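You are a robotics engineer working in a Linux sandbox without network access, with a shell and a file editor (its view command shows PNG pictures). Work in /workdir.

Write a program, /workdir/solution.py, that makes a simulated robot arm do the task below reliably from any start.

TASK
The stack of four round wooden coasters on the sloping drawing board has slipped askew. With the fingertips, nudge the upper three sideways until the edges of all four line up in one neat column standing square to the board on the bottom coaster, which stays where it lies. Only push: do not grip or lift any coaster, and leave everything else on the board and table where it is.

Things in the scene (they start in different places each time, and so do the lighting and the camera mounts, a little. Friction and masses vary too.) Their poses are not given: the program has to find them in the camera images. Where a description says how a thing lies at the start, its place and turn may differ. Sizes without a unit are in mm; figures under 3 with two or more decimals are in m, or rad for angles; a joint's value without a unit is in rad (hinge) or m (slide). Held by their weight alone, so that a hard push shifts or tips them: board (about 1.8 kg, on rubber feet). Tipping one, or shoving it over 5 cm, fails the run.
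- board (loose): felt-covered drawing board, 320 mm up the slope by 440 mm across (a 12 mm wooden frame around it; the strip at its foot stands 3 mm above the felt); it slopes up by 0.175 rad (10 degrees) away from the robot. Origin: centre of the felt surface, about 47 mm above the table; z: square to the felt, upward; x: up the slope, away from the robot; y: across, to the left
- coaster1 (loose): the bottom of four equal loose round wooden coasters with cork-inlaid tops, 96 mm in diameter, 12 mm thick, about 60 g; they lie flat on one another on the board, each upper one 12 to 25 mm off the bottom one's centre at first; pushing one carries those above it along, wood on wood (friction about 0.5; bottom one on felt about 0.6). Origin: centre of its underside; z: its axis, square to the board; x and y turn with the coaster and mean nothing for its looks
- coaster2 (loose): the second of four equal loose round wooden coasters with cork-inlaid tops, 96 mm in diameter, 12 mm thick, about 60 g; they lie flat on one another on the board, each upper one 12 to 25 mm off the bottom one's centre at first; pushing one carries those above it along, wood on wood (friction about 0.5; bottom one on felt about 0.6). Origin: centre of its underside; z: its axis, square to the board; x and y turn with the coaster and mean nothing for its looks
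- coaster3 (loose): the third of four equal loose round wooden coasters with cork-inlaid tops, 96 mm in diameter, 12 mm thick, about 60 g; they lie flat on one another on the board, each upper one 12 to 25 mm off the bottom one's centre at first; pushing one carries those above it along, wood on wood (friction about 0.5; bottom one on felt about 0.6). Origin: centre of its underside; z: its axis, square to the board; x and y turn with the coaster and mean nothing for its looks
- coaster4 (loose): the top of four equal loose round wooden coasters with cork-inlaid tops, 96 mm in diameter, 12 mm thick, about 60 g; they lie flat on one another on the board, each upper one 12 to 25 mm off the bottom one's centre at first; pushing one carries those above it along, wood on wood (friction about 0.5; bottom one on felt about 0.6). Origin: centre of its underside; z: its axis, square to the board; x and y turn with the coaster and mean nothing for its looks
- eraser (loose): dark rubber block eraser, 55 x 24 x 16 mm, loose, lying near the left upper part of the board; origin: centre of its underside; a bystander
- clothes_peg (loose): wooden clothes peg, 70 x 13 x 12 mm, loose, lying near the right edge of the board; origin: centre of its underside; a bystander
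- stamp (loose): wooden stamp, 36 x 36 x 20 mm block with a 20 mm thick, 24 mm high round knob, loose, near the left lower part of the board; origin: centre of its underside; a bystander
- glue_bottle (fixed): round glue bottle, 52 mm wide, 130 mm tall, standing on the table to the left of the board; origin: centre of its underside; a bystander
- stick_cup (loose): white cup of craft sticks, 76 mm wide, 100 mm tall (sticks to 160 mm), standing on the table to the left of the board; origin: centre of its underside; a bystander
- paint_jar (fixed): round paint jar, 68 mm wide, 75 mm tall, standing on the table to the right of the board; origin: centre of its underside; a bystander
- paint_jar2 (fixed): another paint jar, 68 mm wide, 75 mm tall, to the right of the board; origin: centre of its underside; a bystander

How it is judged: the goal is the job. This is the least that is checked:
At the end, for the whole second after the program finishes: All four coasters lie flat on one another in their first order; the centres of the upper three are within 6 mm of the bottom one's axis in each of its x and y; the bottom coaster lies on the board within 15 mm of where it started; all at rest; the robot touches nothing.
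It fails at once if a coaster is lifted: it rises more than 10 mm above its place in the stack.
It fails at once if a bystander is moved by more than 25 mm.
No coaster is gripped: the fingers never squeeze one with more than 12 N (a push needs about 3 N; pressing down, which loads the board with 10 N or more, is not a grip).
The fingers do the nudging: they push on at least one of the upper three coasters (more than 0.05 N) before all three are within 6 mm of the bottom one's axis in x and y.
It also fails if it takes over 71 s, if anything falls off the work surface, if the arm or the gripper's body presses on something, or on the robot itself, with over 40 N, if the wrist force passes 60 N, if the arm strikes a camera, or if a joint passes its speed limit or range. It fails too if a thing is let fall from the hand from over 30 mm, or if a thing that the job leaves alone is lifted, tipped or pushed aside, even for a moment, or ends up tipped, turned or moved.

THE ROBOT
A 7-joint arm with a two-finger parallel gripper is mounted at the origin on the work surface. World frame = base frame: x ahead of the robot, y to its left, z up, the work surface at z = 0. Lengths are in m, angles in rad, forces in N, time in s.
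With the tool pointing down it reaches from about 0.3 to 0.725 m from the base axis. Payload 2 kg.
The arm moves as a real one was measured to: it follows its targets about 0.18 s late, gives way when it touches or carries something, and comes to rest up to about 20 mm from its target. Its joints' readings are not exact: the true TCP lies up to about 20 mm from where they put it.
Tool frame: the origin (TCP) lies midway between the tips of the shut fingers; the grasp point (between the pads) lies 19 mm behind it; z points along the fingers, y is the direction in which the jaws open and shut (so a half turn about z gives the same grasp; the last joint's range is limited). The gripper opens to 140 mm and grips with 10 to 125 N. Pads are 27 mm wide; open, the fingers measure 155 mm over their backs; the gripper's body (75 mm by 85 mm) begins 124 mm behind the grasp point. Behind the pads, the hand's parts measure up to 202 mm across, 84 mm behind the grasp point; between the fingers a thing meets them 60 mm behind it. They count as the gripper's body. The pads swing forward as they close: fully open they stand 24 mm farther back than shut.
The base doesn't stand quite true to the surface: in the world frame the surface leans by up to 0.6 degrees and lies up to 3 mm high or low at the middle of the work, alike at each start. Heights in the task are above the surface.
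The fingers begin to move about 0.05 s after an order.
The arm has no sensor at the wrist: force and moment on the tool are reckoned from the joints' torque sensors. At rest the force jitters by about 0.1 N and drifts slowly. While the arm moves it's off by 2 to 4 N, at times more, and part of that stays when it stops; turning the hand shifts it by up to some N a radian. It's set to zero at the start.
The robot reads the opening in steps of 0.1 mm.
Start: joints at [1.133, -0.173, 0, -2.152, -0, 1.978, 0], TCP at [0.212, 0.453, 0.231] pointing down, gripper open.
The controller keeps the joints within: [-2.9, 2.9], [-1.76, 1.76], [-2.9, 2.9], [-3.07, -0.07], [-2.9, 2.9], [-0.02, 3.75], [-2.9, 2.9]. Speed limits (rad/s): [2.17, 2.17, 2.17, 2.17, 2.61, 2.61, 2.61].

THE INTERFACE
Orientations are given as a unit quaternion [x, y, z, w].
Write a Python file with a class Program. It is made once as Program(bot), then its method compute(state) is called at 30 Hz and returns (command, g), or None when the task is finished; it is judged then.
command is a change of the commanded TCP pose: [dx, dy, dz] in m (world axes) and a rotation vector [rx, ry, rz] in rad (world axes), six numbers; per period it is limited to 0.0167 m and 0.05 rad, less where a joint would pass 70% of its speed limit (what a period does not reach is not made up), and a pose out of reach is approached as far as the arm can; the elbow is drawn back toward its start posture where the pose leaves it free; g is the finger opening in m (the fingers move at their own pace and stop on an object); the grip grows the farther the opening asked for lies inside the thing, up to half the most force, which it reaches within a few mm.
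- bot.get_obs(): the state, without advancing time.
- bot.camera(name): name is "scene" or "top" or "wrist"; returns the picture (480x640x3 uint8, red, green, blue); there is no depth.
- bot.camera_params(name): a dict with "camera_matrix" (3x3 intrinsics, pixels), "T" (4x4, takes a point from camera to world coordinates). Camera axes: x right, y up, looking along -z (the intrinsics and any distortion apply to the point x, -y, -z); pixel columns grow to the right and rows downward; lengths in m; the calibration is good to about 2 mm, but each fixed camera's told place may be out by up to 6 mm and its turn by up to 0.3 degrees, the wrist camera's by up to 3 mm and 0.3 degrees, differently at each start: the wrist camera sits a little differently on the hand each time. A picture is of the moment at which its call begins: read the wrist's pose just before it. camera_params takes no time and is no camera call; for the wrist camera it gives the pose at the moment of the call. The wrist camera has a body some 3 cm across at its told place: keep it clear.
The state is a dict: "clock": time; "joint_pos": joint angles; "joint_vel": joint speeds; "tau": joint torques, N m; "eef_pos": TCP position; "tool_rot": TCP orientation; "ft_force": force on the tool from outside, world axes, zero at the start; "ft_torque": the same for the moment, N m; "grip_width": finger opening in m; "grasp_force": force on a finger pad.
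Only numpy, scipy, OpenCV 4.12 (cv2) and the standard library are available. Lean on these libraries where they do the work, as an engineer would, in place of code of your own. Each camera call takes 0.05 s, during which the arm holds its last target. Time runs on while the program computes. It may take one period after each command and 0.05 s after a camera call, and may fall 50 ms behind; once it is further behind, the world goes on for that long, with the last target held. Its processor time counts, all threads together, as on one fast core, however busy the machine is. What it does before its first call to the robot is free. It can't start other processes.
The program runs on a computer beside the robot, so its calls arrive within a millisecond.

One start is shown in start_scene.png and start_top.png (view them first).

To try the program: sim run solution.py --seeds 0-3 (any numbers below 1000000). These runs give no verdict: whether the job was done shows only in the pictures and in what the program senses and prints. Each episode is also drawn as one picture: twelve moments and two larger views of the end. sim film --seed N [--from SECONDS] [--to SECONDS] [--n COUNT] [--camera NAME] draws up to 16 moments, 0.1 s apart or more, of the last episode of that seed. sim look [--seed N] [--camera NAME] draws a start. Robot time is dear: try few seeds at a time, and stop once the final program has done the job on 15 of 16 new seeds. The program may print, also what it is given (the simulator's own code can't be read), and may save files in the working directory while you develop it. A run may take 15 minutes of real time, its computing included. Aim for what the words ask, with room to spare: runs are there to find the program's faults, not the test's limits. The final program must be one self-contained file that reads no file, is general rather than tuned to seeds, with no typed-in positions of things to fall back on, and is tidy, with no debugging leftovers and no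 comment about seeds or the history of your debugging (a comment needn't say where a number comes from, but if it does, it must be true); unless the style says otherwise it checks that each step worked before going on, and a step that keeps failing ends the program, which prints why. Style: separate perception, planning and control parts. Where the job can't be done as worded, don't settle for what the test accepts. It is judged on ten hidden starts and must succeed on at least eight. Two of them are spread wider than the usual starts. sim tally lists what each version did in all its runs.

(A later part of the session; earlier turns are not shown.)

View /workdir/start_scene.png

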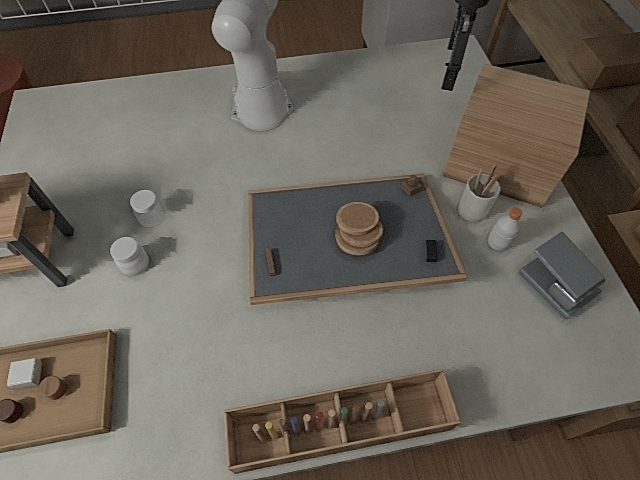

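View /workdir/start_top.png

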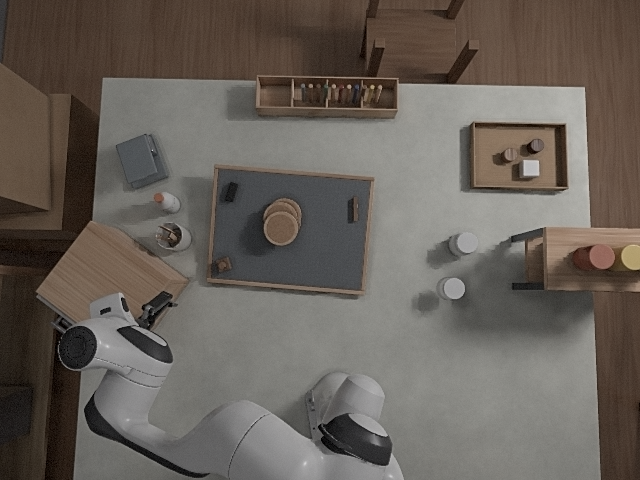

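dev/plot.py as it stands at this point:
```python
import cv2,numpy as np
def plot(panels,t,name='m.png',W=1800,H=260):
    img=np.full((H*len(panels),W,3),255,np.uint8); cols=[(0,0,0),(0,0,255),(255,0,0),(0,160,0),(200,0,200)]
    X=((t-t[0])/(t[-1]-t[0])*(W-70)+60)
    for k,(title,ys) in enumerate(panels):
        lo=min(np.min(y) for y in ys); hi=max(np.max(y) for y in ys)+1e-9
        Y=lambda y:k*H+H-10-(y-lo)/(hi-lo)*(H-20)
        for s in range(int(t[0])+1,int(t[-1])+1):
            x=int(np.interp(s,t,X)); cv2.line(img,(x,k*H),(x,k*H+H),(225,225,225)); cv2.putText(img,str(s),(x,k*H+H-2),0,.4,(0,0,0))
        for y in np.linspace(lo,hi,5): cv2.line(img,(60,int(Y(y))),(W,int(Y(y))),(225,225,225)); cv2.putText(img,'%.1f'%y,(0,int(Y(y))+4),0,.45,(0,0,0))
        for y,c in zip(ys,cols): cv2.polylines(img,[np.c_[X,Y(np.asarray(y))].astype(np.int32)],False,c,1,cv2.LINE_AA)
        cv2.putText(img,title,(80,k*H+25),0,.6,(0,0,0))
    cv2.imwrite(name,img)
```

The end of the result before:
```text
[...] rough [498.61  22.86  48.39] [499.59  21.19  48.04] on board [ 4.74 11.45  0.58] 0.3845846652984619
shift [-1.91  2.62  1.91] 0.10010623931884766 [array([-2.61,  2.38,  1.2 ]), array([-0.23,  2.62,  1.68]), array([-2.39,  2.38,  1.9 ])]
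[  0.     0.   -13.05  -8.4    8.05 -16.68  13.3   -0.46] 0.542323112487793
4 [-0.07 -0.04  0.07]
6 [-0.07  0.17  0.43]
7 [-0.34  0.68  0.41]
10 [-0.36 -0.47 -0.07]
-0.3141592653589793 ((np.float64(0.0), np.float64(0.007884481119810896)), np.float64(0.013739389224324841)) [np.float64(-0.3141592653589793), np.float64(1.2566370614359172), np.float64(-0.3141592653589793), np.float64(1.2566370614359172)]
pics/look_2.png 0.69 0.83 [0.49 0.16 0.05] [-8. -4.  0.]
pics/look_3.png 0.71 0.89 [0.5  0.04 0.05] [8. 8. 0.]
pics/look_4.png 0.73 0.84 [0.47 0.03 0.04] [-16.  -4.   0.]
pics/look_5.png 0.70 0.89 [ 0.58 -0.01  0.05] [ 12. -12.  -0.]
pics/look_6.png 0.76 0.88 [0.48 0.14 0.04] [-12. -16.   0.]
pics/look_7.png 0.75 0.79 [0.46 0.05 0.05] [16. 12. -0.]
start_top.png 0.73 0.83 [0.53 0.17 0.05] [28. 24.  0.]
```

```bash
cd /workdir; cat > dev/wrap.py <<'E'

import pickle, time as _t
_P = Program
class Program(_P):
    def __init__(s, bot):
        super().__init__(bot); s.log=[]; s.views=[]; s.stacks=[]; s.closed=False; s.extra=[]
    def view(s,name):
        st=s.bot.get_obs(); v=super().view(name); s.views.append((name,st,dict(camera_matrix=v.matrix,T=v.pose),v.image)); return v
    def compute(s,state):
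        if not s.log: s.extra.append((0,s.bot.camera_params('scene'),s.bot.camera('scene')))
        r=super().compute(state); a=s.arm
        if not s.stacks or s.stacks[-1][3] is not s.stack.base: s.stacks.append((state['clock'],s.stack.axes,s.stack.offsets,s.stack.base))
        s.log.append((state,a.reference.position,a.reference.rotation.as_quat(),a.opening,a.expected.minus(a.pose),a.trim))
        c=state['grip_width']<.0986
        if c and not s.closed:
            R=a.pose.rotation.as_matrix(); print('  closed t=%.1f'%state['clock'],'tcp-base in tool',np.round((a.pose.position-s.stack.base)@R*1000,1),'gf %.1f'%state['grasp_force'])
        s.closed=c
        if r is None:
            s.extra.append((1,s.bot.camera_params('scene'),s.bot.camera('scene')))
            print('  base moved',np.round((s.stacks[-1][3]-s.stacks[min(1,len(s.stacks)-1)][3])@s.stack.axes*1000,1),'max gf %.1f'%max(l[0]['grasp_force'] for l in s.log),'shift',np.round(s.camera_shift*1000,1))
            pickle.dump((s.log,s.views,s.stacks,s.extra),open('/workdir/data/r_%d.pkl'%int(_t.time()*1000),'wb'))
        return r
E
cat solution.py dev/wrap.py > dev/try.py; sim run dev/try.py --seeds 1
```

```text
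seed 1: ran (32.0 s, 0.77 s of it while the program computed)
  peaks (forces smoothed over 0.04 s; joint_speed as a share of its limit): {'wrist_N': 5.89, 'joint_speed': 0.7}
  printed:
    Offsets (mm): [[9.4, -19.2], [7.8, 18.4], [-18.1, 9.6]]
      closed t=16.0 tcp-base in tool [0.3 0.5 1.2] gf 0.3
      closed t=19.0 tcp-base in tool [1.5 0.3 0.7] gf 0.1
    Round broken off: a pad is pressed with 8 N.
    Giving up: four stacked coasters explain only 19% of the outline seen.
      base moved [-0.6 -0.6 -0.4] max gf 7.6 shift [-1.2 -0.2  2.4]
seed 1 drawn, picture: /workdir/pics/film_7_1.png
1 run
```

```bash
cd /workdir; cat > dev/show.py <<'E'
import sys,glob,pickle; sys.path.insert(0,'dev'); import numpy as np,cv2
from scipy.spatial.transform import Rotation as Rot
from plot import plot
log,views,stacks,extra=pickle.load(open(sorted(glob.glob('data/r_*'))[int(sys.argv[1])],'rb'))
t=np.array([l[0]['clock'] for l in log]); m=(t>float(sys.argv[2]))&(t<float(sys.argv[3])); L=[l for l,k in zip(log,m) if k]; t=t[m]
_,B,off,base=stacks[min(2,len(stacks)-1)]
p=np.array([(l[0]['eef_pos']-base)@B for l in L])*1000; r=np.array([(l[1]-base)@B for l in L])*1000
plot([('x',[p[:,0],r[:,0]]),('y',[p[:,1],r[:,1]]),('z',[np.minimum(p[:,2],30),np.minimum(r[:,2],30)]),('gap',[[l[0]['grip_width']*1000 for l in L],[l[3]*1000 for l in L]]),('gf',[[l[0]['grasp_force'] for l in L]]),('F',np.array([l[0]['ft_force'] for l in L]).T),('roterr',np.degrees([l[4][3:] for l in L]).T)],t,H=200)
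ims=[v[3][...,::-1] for v in views[2:]]; ims+=[ims[0]*0]*(-len(ims)%4)
cv2.imwrite('z.png',np.vstack([np.hstack(ims[i:i+4]) for i in range(0,len(ims),4)]))
E
python3 dev/show.py -1 10 24; sim film --seed 1 --from 13.5 --to 23 --n 16 --camera wrist
```

View /workdir/m.png

View /workdir/z.png

```text
picture: /workdir/pics/part_0_1.png
```

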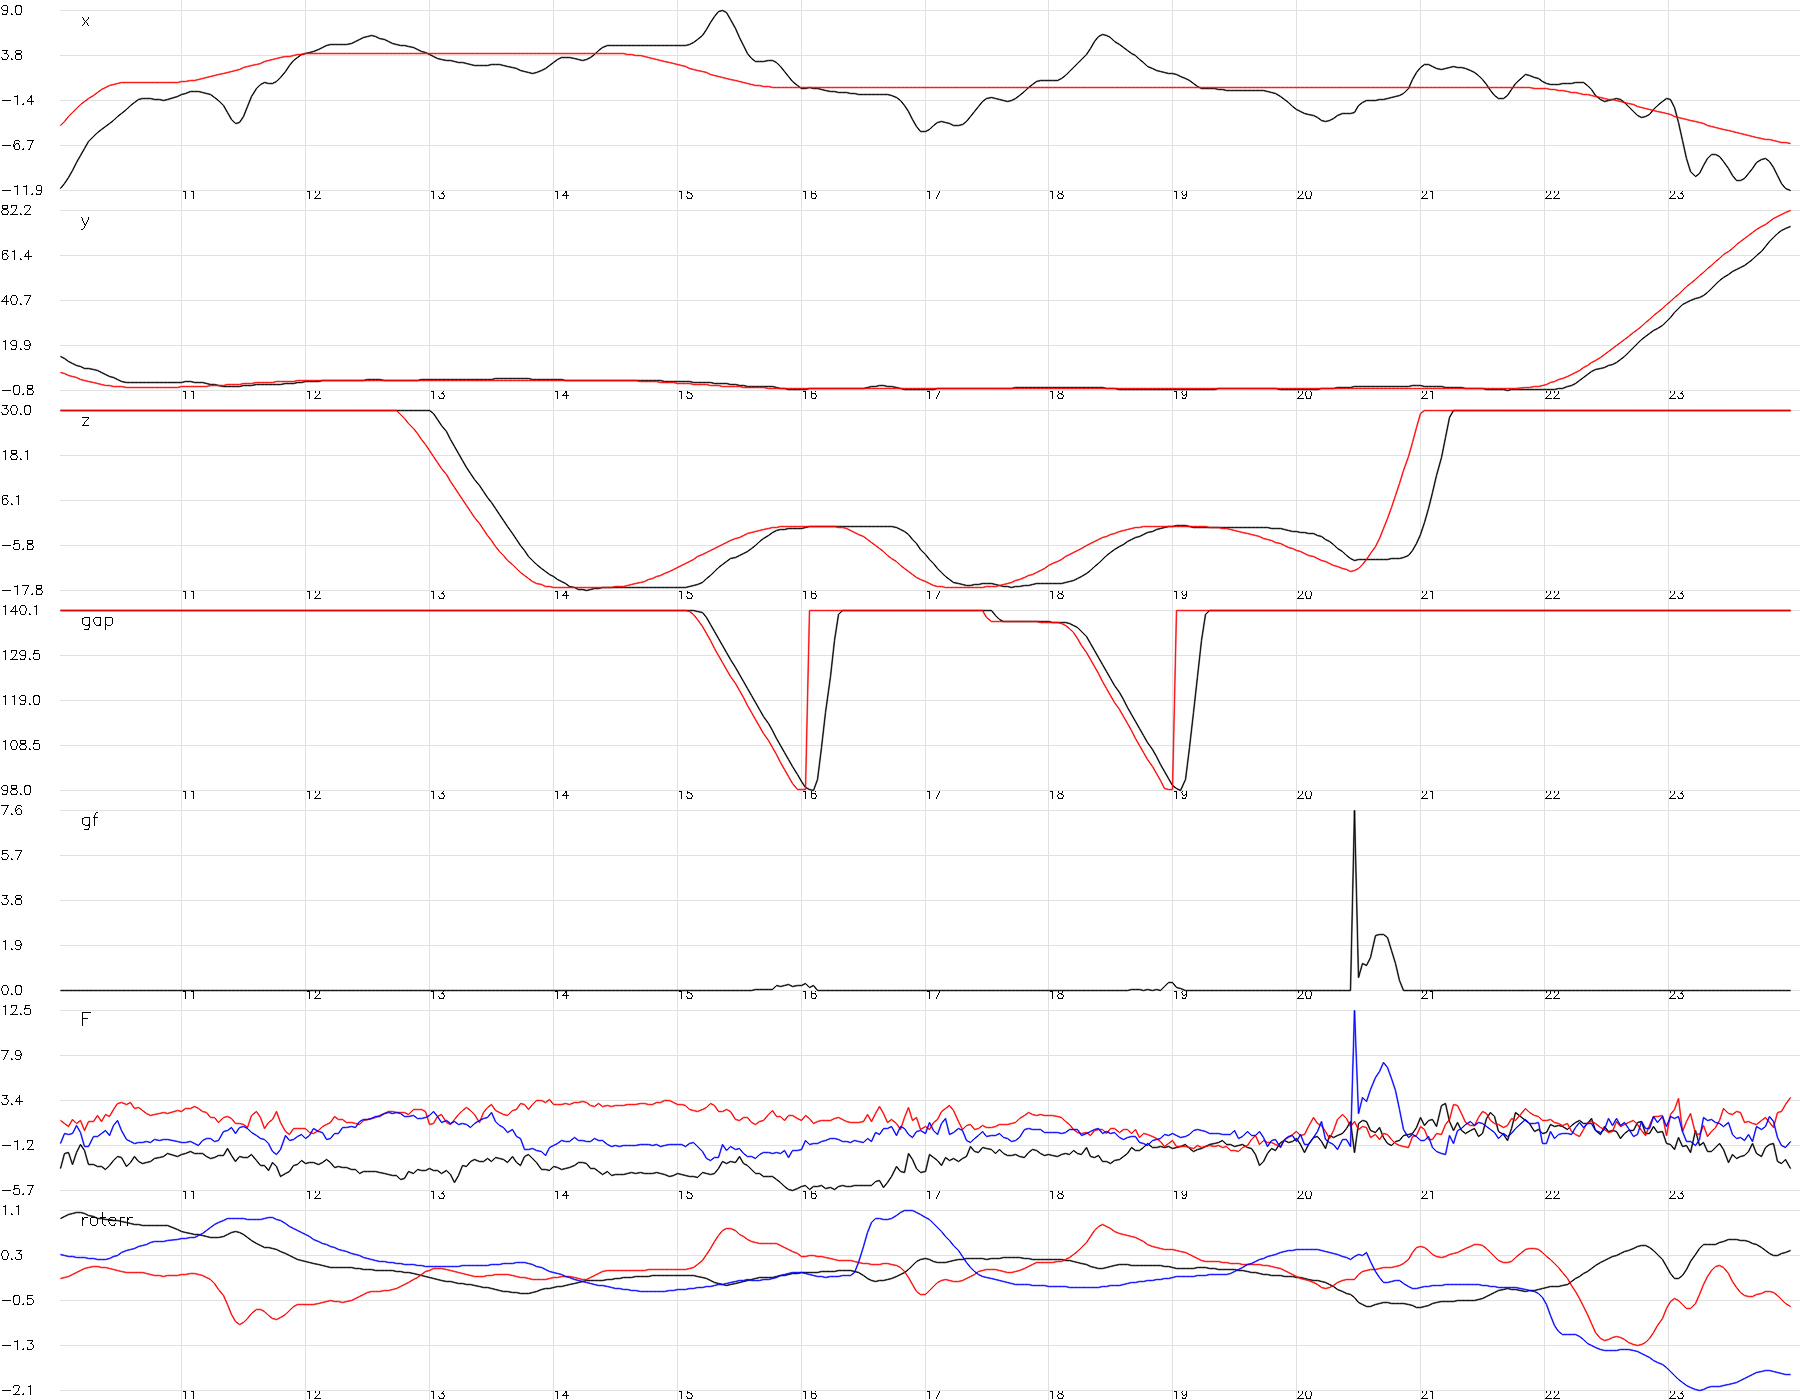

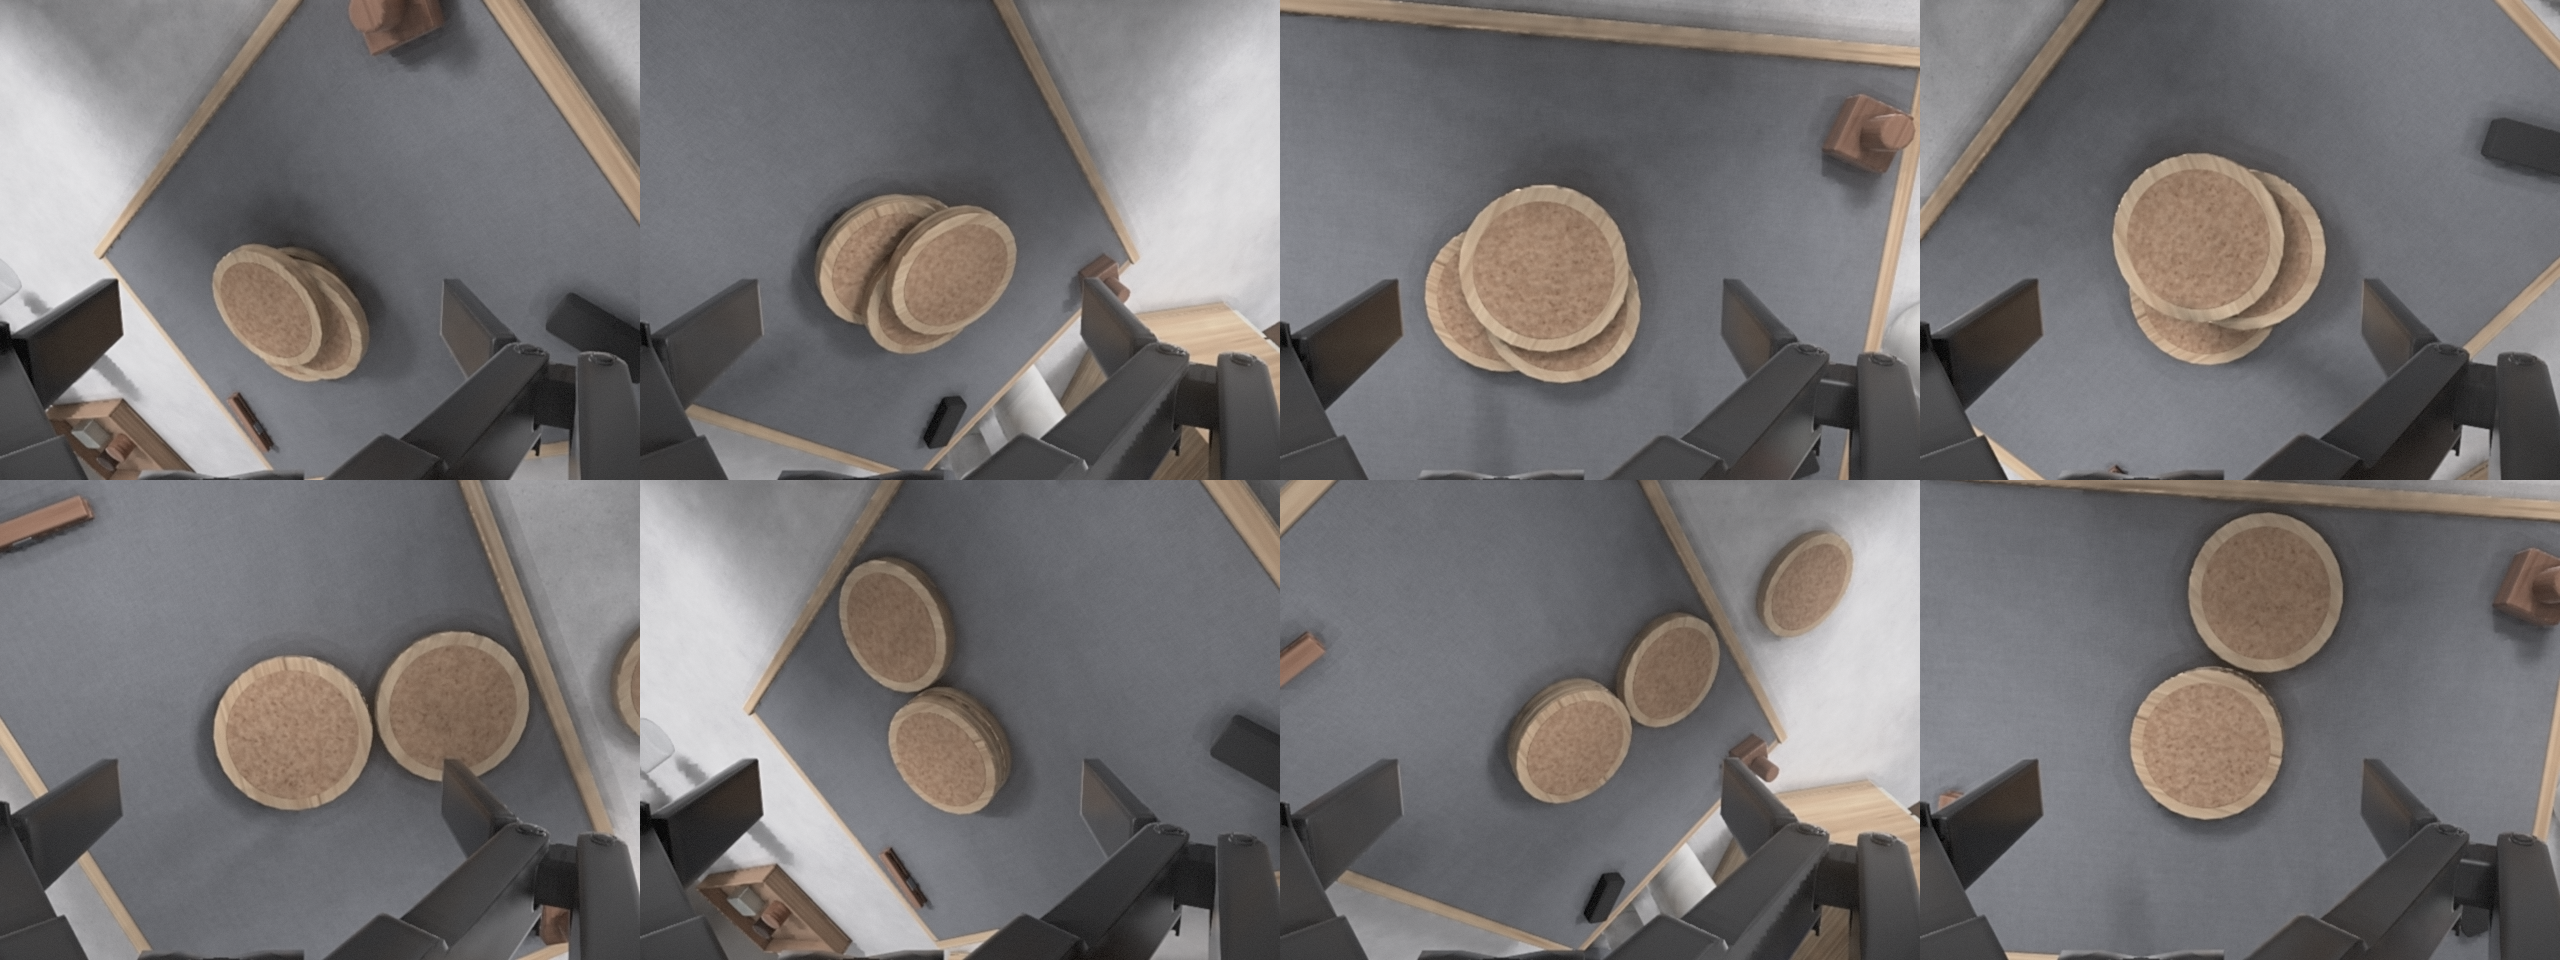

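```bash
cd /workdir; sim film --seed 1 --from 15.3 --to 20.5 --n 16 --camera wrist
```

View /workdir/pics/part_0_1.png

```text
picture: /workdir/pics/part_1_1.png
```

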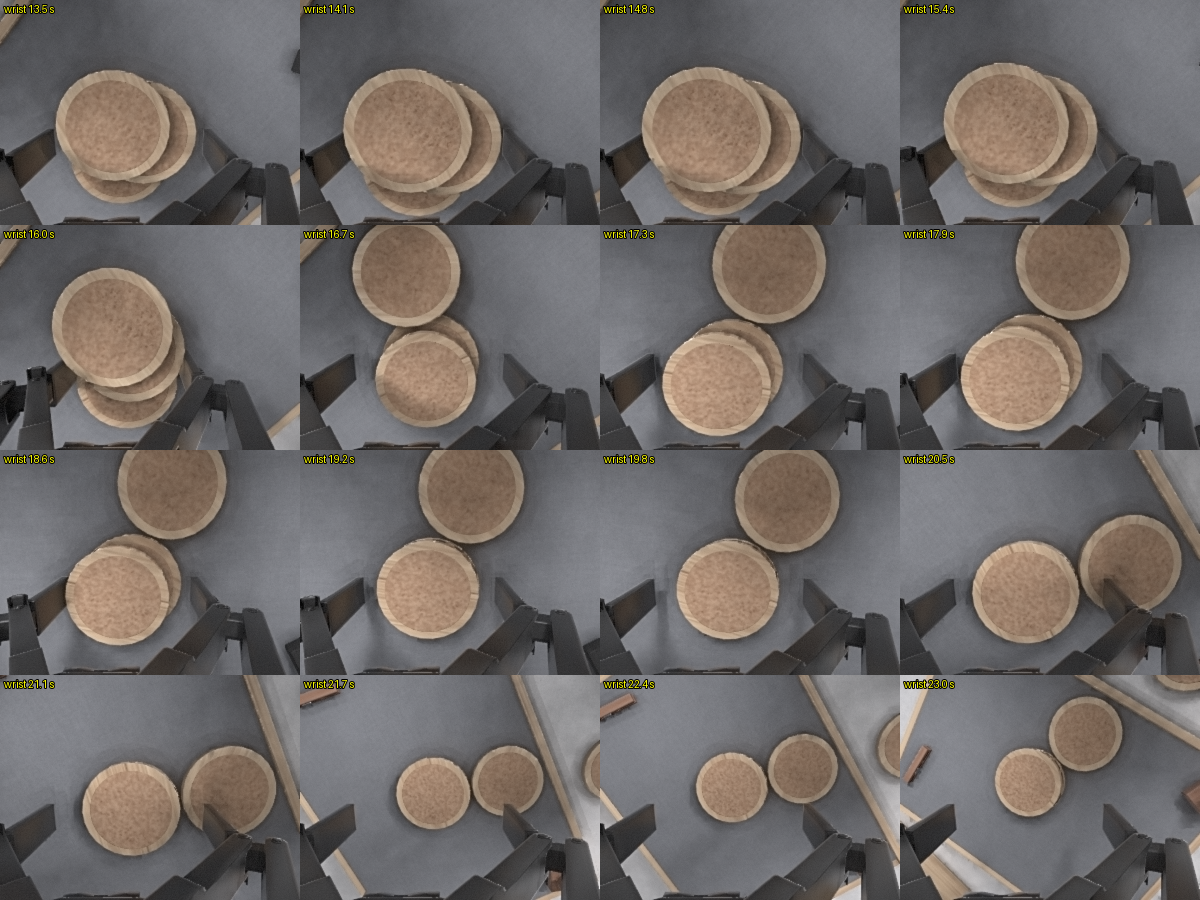

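```bash
cd /workdir; sim film --seed 1 --from 15.3 --to 16.4 --n 12 --camera wrist
```

View /workdir/pics/part_2_1.png

```text
picture: /workdir/pics/part_2_1.png
```

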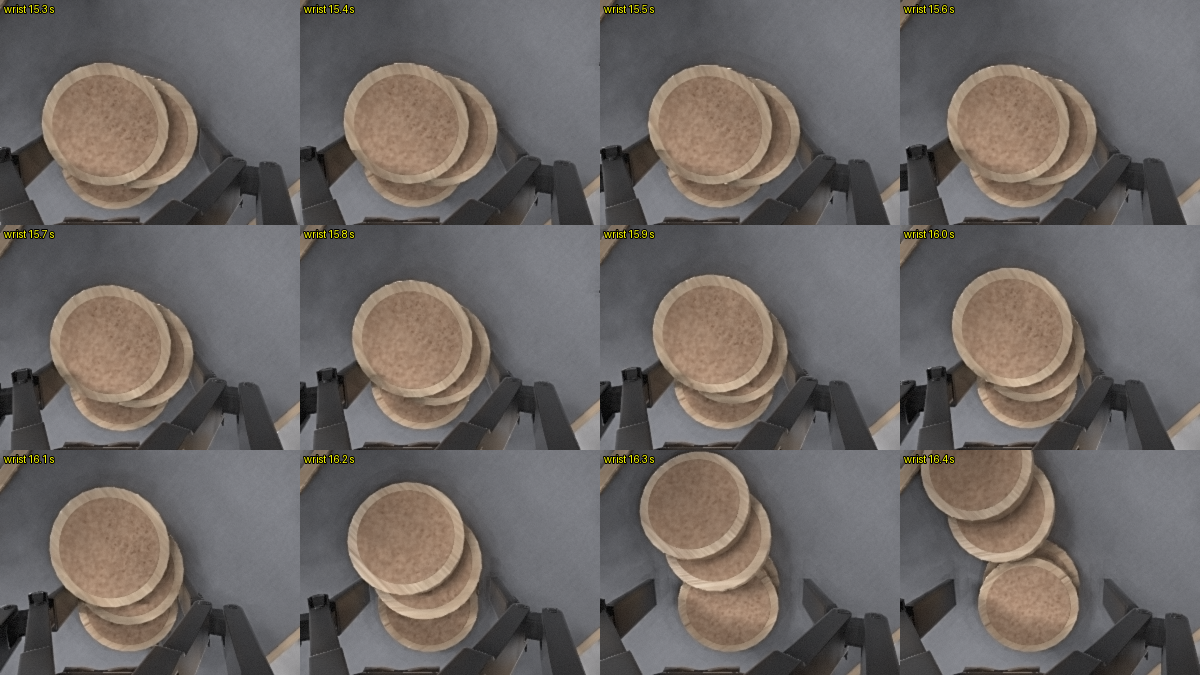

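```bash
cd /workdir; cat > dev/qs.py <<'E'
import numpy as np
R=48.;G=np.tan(.175)
def perp(a): return np.stack([-a[...,1],a[...,0]],-1)
def cops(c):
    p=np.stack([c[:,k:].mean(1) for k in range(3)],1); p[...,0]-=G*np.array([18,12,6]); return p
def below(c): return np.concatenate([0*c[:,:1],c[:,:2]],1)
def lean(c): return np.linalg.norm(cops(c)-below(c),axis=2).max(1)
def step(c,ang,ctr,h,P,vpad):
    N=len(c); ey=np.c_[np.cos(ang),np.sin(ang)]; ex=perp(ey); d=c-ctr[:,None]
    x=(d*ex[:,None]).sum(2); y=(d*ey[:,None]).sum(2); s=np.sign(y)
    w=(x-np.clip(x,-13.5,13.5))[...,None]*ex[:,None]+(y-s*h[:,None])[...,None]*ey[:,None]
    dist=np.linalg.norm(w,axis=2); n=w/dist[...,None]; pen=R-dist
    m=pen.max(1)>.02
    if not m.any(): return c
    c0=c; c,n,pen,s,ey,vpad=c[m],n[m],pen[m],s[m],ey[m],vpad[m]; mu,gam,mp=(p[m] for p in P); N=len(c)
    p=cops(c); b=below(c); rho=gam[:,None]*(10+.6*np.clip(R-np.linalg.norm(p-b,axis=2),0,40))
    A=np.zeros((N,3,3,9)); Cn=np.zeros((N,3,9)); Ct=np.zeros((N,3,9)); t=perp(n)
    for k in range(3):
        for j,sg in ((k,1),(k-1,-1)):
            if j<0: continue
            A[:,k,0,3*j]=sg;A[:,k,1,3*j+1]=sg;A[:,k,:2,3*j+2]=sg*perp(p[:,k]-c[:,j])/R;A[:,k,2,3*j+2]=sg*rho[:,k]/R
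        Cn[:,k,3*k:3*k+2]=n[:,k]; Ct[:,k,3*k:3*k+2]=t[:,k]; Ct[:,k,3*k+2]=-1
    vt=(t*(-s[...,None]*ey[:,None]*vpad[:,None,None])).sum(2)
    AA=np.einsum('nkij,nkil->nkjl',A,A); NN=Cn[...,None]*Cn[...,None,:]; TT=Ct[...,None]*Ct[...,None,:]
    W=mu[:,None]*np.array([3,2,1.]); g=np.tile([-G,0,0],3); sl=np.full((N,3),.3); lam=np.maximum(pen,0)*0; st=np.full((N,3),.3); act=pen>0; K=100
    for it in range(18):
        wt=mp[:,None]*lam/st
        H=np.einsum('nk,nkij->nij',W/sl,AA)+np.einsum('nk,nkij->nij',K*act,NN)+np.einsum('nk,nkij->nij',wt,TT)
        v=np.linalg.solve(H,(g+np.einsum('nk,nki->ni',K*act*pen,Cn)+np.einsum('nk,nki->ni',wt*vt,Ct))[...,None])[...,0]
        sl=np.sqrt((np.einsum('nkij,nj->nki',A,v)**2).sum(2)+1e-5); r=pen-np.einsum('nki,ni->nk',Cn,v)
        lam=np.clip(K*r,0,4)*act; act=r>0; st=np.sqrt((np.einsum('nki,ni->nk',Ct,v)-vt)**2+.1**2)
    c0=c0.copy(); c0[m]+=v.reshape(N,3,3)[...,:2]; return c0
def close(c,ang,r,P,xs=0,ys=0):
    N=len(c); ang=ang+np.zeros(N); r=r+np.zeros(N); ey=np.c_[np.cos(ang),np.sin(ang)]; ctr=perp(ey)*(xs+np.zeros(N))[:,None]+ey*(ys+np.zeros(N))[:,None]
    h0=abs(((c-ctr[:,None])*ey[:,None]).sum(2)).max(1); worst=lean(c); h=np.maximum(h0,r)
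    while (h>r).any():
        hn=np.maximum(h-1,r); c=step(c,ang,ctr,R+hn,P,h-hn); h=hn; worst=np.maximum(worst,lean(c))
    return c,worst
def starts(N,rng,general):
    o=[]
    while len(o)<N:
        a=rng.uniform(0,6.283,3) if general else np.cumsum([rng.uniform(0,6.283),rng.uniform(1.2,2.6),rng.uniform(.6,2.2)])
        c=rng.uniform(12,25,3)[:,None]*np.c_[np.cos(a),np.sin(a)]
        if lean(c[None])[0]<43: o.append(c)
    return np.array(o)
def params(N,rng): return rng.uniform(.38,.62,N),rng.uniform(.1,1.2,N),rng.uniform(.2,1.2,N)
E
cat > dev/q1.py <<'E'
import sys; sys.path.insert(0,'dev')
from qs import *
np.set_printoptions(precision=1,suppress=True,linewidth=200)
import pickle,glob
from scipy.spatial.transform import Rotation as Rot
log,views,stacks,extra=pickle.load(open(sorted(glob.glob('data/r_*'))[0],'rb'))
l=[l for l in log if l[0]['clock']>15.5][0]; y=Rot.from_quat(l[2]).as_matrix()[:,1]@stacks[2][1]; ang=np.arctan2(y[1],y[0]); print(np.degrees(ang))
c=np.tile(stacks[2][2][1:]*1000,(6,1,1)); print(c[0]@np.array([[-y[1],y[0]],[y[0],y[1]]]).T,lean(c))
c,w=close(c,ang,1,(np.array([.4,.5,.6]*2),np.repeat([.2,1],3),np.ones(6))); print((c@np.array([-y[1],y[0]])),w)
rng=np.random.default_rng(0); N=300
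def report(name,c0,c,w,n): 
    o=np.linalg.norm(c,axis=2).max(1)
    print(name,'steps',n,'topple %.1f%% >44 %.1f%%'%(100*(w>47).mean(),100*(w>44).mean()),'growth',np.percentile(w-lean(c0),[50,90,99]),'final',np.percentile(o,[50,90,99]))
for gen in (0,1):
  c0=starts(N,rng,gen);P=params(N,rng)
  def sched(name,S):
    c=c0;w=lean(c)
    for a,r in S: c,ww=close(c,np.radians(a),r,P); w=np.maximum(w,ww)
    report(name,c0,c,w,len(S))
  sched('x y x y x',[(0,1),(90,1),(0,1),(90,1),(0,1)])
  sched('alt',[(0,12),(90,12),(0,5),(90,5),(0,1),(90,1),(0,1)])
  sched('tri',[(60,18),(0,14),(120,13),(60,10),(0,5),(90,4),(0,1),(90,1),(0,1)])
E
python3 dev/q1.py
```

```text
-138.29449336254223
[[ 20.6   6. ]
 [ -8.7 -18. ]
 [-18.9   7.2]] [37.1 37.1 37.1 37.1 37.1 37.1]
[[ 19.4 -17.2 -41.3]
 [ 19.3 -16.  -39. ]
 [ 19.  -15.3 -37.4]
 [ 17.2 -16.7 -36.3]
 [ 17.5 -16.  -34. ]
 [ 17.7 -15.4 -32.6]] [50.3 48.6 47.2 45.3 44.  43.2]
x y x y x steps 5 topple 0.0% >44 0.3% growth [0.  0.7 3.1] final [1.4 1.4 1.4]
alt steps 7 topple 0.0% >44 0.0% growth [0.  0.1 2.1] final [1.4 1.4 1.5]
tri steps 9 topple 0.0% >44 0.0% growth [0.  0.  1.3] final [1.4 1.4 1.4]
x y x y x steps 5 topple 0.0% >44 0.0% growth [0.  0.2 1.7] final [1.4 1.4 1.4]
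alt steps 7 topple 0.0% >44 0.0% growth [0.  0.  0.7] final [1.4 1.4 1.5]
tri steps 9 topple 0.0% >44 0.0% growth [0.  0.1 0.6] final [1.4 1.4 1.4]
```

```bash
cd /workdir; python3 - <<'E'
s=open('dev/qs.py').read()
s=s.replace("def step(c,ang,ctr,h,P,vpad):","def step(c,ang,ctr,h,P,vpad,om=None):\n    om=0*ang if om is None else om")
s=s.replace("c0=c; c,n,","cp=(c-R*n-ctr[:,None])[m]; om=om[m]\n    c0=c; c,n,").replace("vpad[:,None,None])).sum(2)","vpad[:,None,None]+om[:,None,None]*perp(cp))).sum(2)")
s+='''
def turn(c,a0,a1,P,err):
    N=len(c); worst=lean(c); n=int(np.max(abs(a1-a0))/.02)+1; c0=c
    for i in range(1,n+1):
        c=step(c,a0+(a1-a0)*i/n,err,np.full(N,70.),P,np.zeros(N),(a1-a0)/n); worst=np.maximum(worst,lean(c))
    return c,worst,np.linalg.norm(c-c0,axis=2).max(1)
'''
open('dev/qs.py','w').write(s)
E
cat > dev/q2.py <<'E'
import sys; sys.path.insert(0,'dev')
from qs import *
from multiprocessing import Pool
np.set_printoptions(precision=1,suppress=True,linewidth=200)
N=500
def entry(c,wmax=36):
    A=np.radians(np.arange(-90,91,3)); y=np.concatenate([0*c[:,:1],c],1)@np.array([np.cos(A),np.sin(A)]); w=np.ptp(y,axis=1)
    return A[(np.maximum(w,wmax)+abs(A)*.5).argmin(1)]
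def run(a):
    S,gen=a; rng=np.random.default_rng(gen); c0=starts(N,rng,gen);P=params(N,rng); err=rng.normal(0,1,(N,2))
    c=c0; w=lean(c); e=entry(c); ang=e; bump=0*w; sg=np.where(e>0,-1,1)
    for a,r in S:
        if a is not None:
            a1=np.radians(a)*sg+0*ang; c,ww,b=turn(c,ang,a1,P,err); ang=a1; w=np.maximum(w,ww); bump=np.maximum(bump,b)
        c,ww=close(c,ang,r,P); w=np.maximum(w,ww)
    o=np.linalg.norm(c,axis=2).max(1)
    return '%d %s\n   topple %.1f%% >44 %.1f%%'%(gen,S,100*(w>47).mean(),100*(w>44).mean())+' growth %s final %s bump %s entry %s'%(np.percentile(w-lean(c0),[50,90,99]),np.percentile(o,[50,90,99]),np.percentile(bump,[50,90,99]),np.percentile(np.degrees(abs(e)),[50,90,99]))
E=None
SS=[[(E,1),(90,1),(0,1),(90,1)],
[(E,8),(90,8),(0,1),(90,1),(0,1)],
[(E,8),(45,8),(90,8),(0,1),(90,1),(0,1)],
[(E,6),(50,8),(110,6),(0,1),(90,1),(0,1)],
[(E,8),(60,8),(120,6),(180,1),(90,1),(180,1)],
[(E,12),(45,12),(90,10),(0,1),(90,1),(0,1)],
[(E,1),(45,8),(90,6),(0,1),(90,1),(0,1)],
[(E,8),(45,8),(90,1),(0,1),(90,1)],
]
with Pool(4) as p:
    for r in p.imap(run,[(S,g) for S in SS for g in (0,1)]): print(r)
E
OMP_NUM_THREADS=1 python3 dev/q2.py
```

```text
0 [(None, 1), (90, 1), (0, 1), (90, 1)]
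   topple 2.2% >44 2.8% growth [ 0.   1.4 21.9] final [ 1.4  7.1 66.1] bump [ 0.  18.5 36.3] entry [ 0.  9. 30.]
1 [(None, 1), (90, 1), (0, 1), (90, 1)]
   topple 1.0% >44 1.0% growth [ 0.   0.7 11.9] final [ 1.4  5.3 58.1] bump [ 0.  18.3 35.3] entry [ 0.  0. 27.]
0 [(None, 8), (90, 8), (0, 1), (90, 1), (0, 1)]
   topple 0.2% >44 0.2% growth [0.  0.3 2.9] final [ 1.4  1.4 16.2] bump [ 0.   9.1 28. ] entry [ 0.  9. 30.]
1 [(None, 8), (90, 8), (0, 1), (90, 1), (0, 1)]
   topple 0.2% >44 0.2% growth [0.  0.1 1.9] final [ 1.4  1.5 21.3] bump [ 0.   8.8 29.1] entry [ 0.  0. 27.]
0 [(None, 8), (45, 8), (90, 8), (0, 1), (90, 1), (0, 1)]
   topple 1.0% >44 1.0% growth [0.  0.5 6.6] final [ 1.4  1.4 49.1] bump [ 0.   5.8 29.2] entry [ 0.  9. 30.]
1 [(None, 8), (45, 8), (90, 8), (0, 1), (90, 1), (0, 1)]
   topple 0.2% >44 0.2% growth [0.  0.1 2.9] final [ 1.4  1.5 25.9] bump [ 0.   3.4 26. ] entry [ 0.  0. 27.]
0 [(None, 6), (50, 8), (110, 6), (0, 1), (90, 1), (0, 1)]
   topple 1.2% >44 1.4% growth [0.  0.6 8.3] final [ 1.4  1.4 57.6] bump [ 0.   8.3 36.2] entry [ 0.  9. 30.]
1 [(None, 6), (50, 8), (110, 6), (0, 1), (90, 1), (0, 1)]
   topple 1.2% >44 1.2% growth [ 0.   0.2 15.8] final [ 1.4  1.4 54.5] bump [ 0.   4.5 34.7] entry [ 0.  0. 27.]
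0 [(None, 8), (60, 8), (120, 6), (180, 1), (90, 1), (180, 1)]
   topple 1.2% >44 1.2% growth [ 0.   0.5 15.2] final [ 1.4  1.4 51.3] bump [ 0.   8.3 33.6] entry [ 0.  9. 30.]
1 [(None, 8), (60, 8), (120, 6), (180, 1), (90, 1), (180, 1)]
   topple 1.2% >44 1.2% growth [0.  0.1 8.6] final [ 1.4  1.4 43.9] bump [ 0.   6.  32.4] entry [ 0.  0. 27.]
0 [(None, 12), (45, 12), (90, 10), (0, 1), (90, 1), (0, 1)]
   topple 0.2% >44 0.4% growth [0.  0.4 4.3] final [ 1.4  1.5 34.4] bump [ 0.   6.2 25.5] entry [ 0.  9. 30.]
1 [(None, 12), (45, 12), (90, 10), (0, 1), (90, 1), (0, 1)]
   topple 0.2% >44 0.2% growth [0.  0.1 1.4] final [ 1.4  1.5 17.6] bump [ 0.   3.3 23.7] entry [ 0.  0. 27.]
0 [(None, 1), (45, 8), (90, 6), (0, 1), (90, 1), (0, 1)]
   topple 1.4% >44 2.0% growth [ 0.   1.1 20.3] final [ 1.4  1.4 63.9] bump [ 0.   8.  31.6] entry [ 0.  9. 30.]
1 [(None, 1), (45, 8), (90, 6), (0, 1), (90, 1), (0, 1)]
   topple 1.2% >44 1.4% growth [ 0.   0.6 16.6] final [ 1.4  1.4 43.9] bump [ 0.   5.  32.8] entry [ 0.  0. 27.]
0 [(None, 8), (45, 8), (90, 1), (0, 1), (90, 1)]
   topple 2.0% >44 2.8% growth [ 0.   1.  17.6] final [ 1.5 15.4 64.2] bump [ 0.  20.4 41. ] entry [ 0.  9. 30.]
1 [(None, 8), (45, 8), (90, 1), (0, 1), (90, 1)]
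   topple 2.0% >44 2.2% growth [ 0.   0.4 14.5] final [ 1.4  6.8 58. ] bump [ 0.  14.3 33.5] entry [ 0.  0. 27.]
```

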